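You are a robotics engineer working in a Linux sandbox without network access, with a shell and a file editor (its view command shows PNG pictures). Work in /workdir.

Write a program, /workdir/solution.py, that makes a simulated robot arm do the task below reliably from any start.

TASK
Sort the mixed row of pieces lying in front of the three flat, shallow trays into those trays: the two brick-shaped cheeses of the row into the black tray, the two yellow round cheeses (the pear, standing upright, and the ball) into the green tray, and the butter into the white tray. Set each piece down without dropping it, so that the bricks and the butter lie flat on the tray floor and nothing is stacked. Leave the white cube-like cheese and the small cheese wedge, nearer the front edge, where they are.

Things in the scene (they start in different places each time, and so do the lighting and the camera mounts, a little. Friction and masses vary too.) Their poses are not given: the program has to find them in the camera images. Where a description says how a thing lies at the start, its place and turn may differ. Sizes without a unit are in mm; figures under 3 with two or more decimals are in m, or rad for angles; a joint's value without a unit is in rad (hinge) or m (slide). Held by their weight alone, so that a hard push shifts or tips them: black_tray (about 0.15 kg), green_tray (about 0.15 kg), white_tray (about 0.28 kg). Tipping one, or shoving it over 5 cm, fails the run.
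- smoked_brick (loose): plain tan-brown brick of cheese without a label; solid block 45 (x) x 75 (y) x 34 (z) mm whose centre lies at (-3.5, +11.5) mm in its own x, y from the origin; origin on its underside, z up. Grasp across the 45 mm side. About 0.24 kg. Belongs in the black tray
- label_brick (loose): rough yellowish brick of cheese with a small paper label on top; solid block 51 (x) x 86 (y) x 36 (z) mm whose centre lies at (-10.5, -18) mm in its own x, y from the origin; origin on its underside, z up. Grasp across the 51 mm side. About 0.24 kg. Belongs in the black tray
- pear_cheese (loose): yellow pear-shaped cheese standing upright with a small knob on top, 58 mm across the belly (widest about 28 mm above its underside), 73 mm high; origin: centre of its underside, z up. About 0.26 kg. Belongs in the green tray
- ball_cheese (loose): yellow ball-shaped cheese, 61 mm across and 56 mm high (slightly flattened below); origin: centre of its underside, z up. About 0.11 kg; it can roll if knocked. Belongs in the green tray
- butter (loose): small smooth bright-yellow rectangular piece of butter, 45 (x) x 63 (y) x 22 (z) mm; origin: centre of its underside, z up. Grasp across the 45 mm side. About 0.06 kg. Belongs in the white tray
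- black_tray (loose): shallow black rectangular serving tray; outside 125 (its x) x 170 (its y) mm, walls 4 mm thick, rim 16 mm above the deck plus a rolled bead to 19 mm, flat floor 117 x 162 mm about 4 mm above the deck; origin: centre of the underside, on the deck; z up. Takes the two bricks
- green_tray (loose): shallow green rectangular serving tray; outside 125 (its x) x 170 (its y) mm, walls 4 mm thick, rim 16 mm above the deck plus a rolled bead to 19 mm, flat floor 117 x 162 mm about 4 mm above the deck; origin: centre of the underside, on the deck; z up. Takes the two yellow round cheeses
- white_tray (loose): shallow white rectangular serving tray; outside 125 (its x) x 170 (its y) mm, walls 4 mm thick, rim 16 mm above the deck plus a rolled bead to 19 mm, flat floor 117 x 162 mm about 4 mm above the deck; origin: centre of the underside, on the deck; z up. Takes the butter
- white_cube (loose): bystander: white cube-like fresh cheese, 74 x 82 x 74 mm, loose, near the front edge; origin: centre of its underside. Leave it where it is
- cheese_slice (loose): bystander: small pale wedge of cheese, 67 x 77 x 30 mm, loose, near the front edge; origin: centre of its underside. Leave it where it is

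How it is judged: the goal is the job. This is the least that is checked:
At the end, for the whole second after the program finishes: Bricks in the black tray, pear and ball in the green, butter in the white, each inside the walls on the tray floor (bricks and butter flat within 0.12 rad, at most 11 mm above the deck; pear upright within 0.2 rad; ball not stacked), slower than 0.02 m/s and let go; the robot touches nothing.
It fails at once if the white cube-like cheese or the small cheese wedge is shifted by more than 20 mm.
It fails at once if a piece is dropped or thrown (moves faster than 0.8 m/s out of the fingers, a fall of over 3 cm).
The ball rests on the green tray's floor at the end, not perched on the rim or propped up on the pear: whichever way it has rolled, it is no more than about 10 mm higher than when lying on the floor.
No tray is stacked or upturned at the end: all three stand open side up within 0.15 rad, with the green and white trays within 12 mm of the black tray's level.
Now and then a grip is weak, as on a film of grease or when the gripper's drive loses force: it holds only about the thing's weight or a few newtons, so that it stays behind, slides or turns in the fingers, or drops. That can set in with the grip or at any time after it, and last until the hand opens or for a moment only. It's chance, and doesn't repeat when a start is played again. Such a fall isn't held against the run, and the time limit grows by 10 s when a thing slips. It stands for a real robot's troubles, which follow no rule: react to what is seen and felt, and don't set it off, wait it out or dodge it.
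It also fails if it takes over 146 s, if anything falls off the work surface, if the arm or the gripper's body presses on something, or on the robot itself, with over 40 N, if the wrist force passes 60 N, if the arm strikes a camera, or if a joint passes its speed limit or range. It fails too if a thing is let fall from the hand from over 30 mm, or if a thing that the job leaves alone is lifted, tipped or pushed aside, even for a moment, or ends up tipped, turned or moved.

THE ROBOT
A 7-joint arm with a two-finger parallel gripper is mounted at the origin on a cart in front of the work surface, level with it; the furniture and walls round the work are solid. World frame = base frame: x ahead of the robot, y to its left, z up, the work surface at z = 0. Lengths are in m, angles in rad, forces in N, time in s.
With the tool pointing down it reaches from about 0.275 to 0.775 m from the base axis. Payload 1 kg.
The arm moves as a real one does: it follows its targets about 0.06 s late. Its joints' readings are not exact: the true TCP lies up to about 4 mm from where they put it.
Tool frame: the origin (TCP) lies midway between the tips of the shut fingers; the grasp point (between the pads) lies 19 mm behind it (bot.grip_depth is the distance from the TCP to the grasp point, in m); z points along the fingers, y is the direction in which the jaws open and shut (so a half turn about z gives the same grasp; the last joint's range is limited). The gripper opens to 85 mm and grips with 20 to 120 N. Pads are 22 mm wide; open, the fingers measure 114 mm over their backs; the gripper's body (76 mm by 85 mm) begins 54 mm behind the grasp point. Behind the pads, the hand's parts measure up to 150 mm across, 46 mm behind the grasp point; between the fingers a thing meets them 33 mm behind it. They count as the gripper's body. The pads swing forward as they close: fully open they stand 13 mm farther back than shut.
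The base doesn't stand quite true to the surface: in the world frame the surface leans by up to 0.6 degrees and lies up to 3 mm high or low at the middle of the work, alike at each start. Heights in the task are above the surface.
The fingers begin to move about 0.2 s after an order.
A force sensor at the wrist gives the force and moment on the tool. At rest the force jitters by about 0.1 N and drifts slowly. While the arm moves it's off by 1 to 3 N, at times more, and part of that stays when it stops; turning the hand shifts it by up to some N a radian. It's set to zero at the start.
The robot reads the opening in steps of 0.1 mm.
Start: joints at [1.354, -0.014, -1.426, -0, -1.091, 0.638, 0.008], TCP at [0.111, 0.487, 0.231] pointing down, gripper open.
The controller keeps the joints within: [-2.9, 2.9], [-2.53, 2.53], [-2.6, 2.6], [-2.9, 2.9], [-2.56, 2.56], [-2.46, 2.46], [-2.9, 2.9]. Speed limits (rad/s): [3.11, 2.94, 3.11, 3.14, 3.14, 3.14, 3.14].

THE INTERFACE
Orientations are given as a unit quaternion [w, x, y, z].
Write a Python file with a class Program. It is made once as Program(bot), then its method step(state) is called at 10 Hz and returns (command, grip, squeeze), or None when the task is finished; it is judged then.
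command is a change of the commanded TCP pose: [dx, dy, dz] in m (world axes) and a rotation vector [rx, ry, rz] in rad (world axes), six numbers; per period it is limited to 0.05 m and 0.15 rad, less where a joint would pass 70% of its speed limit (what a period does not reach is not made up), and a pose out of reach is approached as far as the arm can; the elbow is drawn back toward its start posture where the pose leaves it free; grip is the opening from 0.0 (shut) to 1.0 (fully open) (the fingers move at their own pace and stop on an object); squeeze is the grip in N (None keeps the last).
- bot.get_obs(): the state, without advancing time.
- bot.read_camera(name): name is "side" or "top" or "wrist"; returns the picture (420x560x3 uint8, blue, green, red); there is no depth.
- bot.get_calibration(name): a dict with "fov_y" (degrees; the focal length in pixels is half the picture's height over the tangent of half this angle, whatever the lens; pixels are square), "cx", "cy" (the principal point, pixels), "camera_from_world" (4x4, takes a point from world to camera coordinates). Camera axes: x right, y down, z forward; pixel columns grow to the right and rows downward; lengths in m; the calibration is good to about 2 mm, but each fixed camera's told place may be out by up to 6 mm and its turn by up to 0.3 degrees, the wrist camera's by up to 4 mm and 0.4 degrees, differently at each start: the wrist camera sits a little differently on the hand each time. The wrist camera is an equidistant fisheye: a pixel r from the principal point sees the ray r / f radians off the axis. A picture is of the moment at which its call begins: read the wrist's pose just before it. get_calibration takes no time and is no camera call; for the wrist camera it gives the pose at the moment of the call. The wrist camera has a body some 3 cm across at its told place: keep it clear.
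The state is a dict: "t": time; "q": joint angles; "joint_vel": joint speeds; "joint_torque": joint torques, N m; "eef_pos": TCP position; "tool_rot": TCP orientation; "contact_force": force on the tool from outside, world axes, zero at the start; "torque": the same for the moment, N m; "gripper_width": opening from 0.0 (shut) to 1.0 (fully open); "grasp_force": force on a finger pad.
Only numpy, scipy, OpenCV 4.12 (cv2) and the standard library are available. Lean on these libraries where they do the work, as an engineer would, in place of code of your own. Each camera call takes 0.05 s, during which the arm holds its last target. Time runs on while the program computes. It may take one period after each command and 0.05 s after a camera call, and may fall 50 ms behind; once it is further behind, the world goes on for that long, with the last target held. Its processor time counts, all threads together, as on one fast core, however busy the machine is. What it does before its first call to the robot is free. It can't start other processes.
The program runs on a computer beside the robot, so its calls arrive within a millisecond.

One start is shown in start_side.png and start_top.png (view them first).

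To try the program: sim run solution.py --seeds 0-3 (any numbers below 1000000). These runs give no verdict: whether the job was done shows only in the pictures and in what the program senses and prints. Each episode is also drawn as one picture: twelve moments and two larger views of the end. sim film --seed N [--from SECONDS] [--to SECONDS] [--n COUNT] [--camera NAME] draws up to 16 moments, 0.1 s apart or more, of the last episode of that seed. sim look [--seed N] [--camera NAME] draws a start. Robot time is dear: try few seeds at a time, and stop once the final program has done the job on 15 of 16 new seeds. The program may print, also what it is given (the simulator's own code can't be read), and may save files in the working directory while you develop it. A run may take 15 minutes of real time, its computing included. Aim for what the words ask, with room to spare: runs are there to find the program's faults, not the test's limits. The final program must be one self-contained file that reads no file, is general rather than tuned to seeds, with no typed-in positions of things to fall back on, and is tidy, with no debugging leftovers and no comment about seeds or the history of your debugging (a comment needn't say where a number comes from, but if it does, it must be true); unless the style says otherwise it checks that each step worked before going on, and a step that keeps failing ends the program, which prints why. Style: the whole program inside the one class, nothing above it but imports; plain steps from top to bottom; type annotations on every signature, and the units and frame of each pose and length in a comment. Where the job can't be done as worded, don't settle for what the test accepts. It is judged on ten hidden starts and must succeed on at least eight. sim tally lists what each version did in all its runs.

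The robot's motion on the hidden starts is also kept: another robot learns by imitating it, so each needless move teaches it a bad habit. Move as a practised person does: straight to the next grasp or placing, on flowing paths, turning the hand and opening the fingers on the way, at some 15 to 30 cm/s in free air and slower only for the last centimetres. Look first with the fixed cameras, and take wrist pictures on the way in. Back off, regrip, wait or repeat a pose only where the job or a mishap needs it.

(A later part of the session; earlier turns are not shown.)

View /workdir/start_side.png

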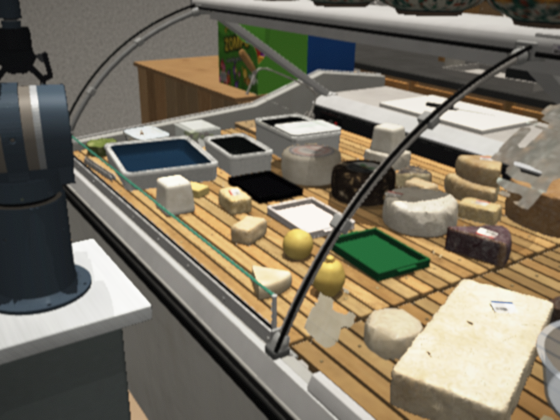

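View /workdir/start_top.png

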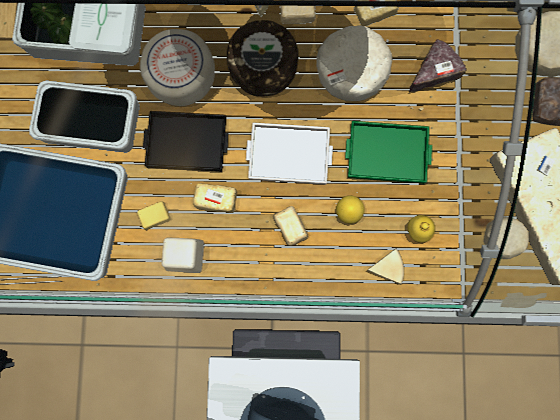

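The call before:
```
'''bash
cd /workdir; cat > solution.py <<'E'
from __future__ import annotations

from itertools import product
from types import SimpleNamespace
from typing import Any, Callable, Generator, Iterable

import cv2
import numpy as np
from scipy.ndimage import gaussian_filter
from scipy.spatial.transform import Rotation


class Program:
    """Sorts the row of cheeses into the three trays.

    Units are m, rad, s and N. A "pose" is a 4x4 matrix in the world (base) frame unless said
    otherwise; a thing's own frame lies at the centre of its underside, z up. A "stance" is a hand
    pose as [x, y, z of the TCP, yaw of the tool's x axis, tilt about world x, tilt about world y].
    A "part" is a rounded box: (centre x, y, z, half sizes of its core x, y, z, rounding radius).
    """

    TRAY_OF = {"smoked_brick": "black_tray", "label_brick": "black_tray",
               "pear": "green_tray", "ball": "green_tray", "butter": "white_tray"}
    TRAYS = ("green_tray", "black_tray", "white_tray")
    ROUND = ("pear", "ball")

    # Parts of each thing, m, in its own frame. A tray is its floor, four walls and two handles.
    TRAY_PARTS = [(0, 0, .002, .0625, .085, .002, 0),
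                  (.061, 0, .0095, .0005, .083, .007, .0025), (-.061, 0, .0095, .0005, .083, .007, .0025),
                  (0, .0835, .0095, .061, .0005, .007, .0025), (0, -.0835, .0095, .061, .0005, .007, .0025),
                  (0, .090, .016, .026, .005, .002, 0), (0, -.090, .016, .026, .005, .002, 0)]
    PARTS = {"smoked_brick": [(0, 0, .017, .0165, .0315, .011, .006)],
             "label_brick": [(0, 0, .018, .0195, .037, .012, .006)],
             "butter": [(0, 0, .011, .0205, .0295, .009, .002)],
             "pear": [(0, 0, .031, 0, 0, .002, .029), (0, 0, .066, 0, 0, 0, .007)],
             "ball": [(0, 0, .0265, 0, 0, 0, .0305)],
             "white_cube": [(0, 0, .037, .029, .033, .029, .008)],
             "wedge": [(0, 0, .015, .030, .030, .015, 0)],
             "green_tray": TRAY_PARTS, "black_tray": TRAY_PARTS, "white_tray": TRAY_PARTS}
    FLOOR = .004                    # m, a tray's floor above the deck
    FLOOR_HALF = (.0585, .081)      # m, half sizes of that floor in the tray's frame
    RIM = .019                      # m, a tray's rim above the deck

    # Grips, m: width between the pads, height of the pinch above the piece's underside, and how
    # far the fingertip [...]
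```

View /workdir/m0.png

View /workdir/m1.png

```text
[-0.903 -2.476  1.911]
[-0.028 -0.342  3.565]
[ 2.634 -1.603  2.317]
[-0.444 -2.248  0.524]
[-0.087  1.492  0.329]
[-0.847  3.955  3.558]
[-0.937 -1.156  4.058]
[ 1.154 -0.436  3.291]
[ 1.294 -0.511  2.861]
[ 2.571 -1.615 -0.561]
[-1.558  0.151  3.227]
[-0.968 -2.475 -0.946]
[0.347 0.883 5.306]
[-0.81  -1.942  2.325]
[-2.057 -0.309  3.241]
[3.704 0.223 5.003]
mean [ 0.192 -0.526  2.501]
Traceback (most recent call last):
  File "/workdir/off.py", line 34, in <module>
    try: p.survey()
         ~~~~~~~~^^
  File "/workdir/solution.py", line 670, in survey
    self.poses[name], _ = self.fit(name, self.poses[name], view)
                          ~~~~~~~~^^^^^^^^^^^^^^^^^^^^^^^^^^^^^^
  File "/workdir/off.py", line 32, in <lambda>
    p.search=lambda *a:(r:=s0(*a),sc.append(r[1]))[0]; p.fit=lambda *a:(r:=f0(*a),fs.append(r[1]))[0]
                                                                           ~~^^^^
  File "/workdir/solution.py", line 635, in fit
    pose, _ = self.match(patch, evidence, name, turned, travel)
              ~~~~~~~~~~^^^^^^^^^^^^^^^^^^^^^^^^^^^^^^^^^^^^^^^
  File "/workdir/solution.py", line 581, in match
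    scores = cv2.GaussianBlur(cv2.matchTemplate(window, template, cv2.TM_CCORR), (0, 0), 1.0)
                              ~~~~~~~~~~~~~~~~~^^^^^^^^^^^^^^^^^^^^^^^^^^^^^^^^
cv2.error: OpenCV(4.12.0) /io/opencv/modules/imgproc/src/templmatch.cpp:1168: error: (-215:Assertion failed) (depth == CV_8U || depth == CV_32F) && type == _templ.type() && _img.dims() <= 2 in function 'matchTemplate'
```

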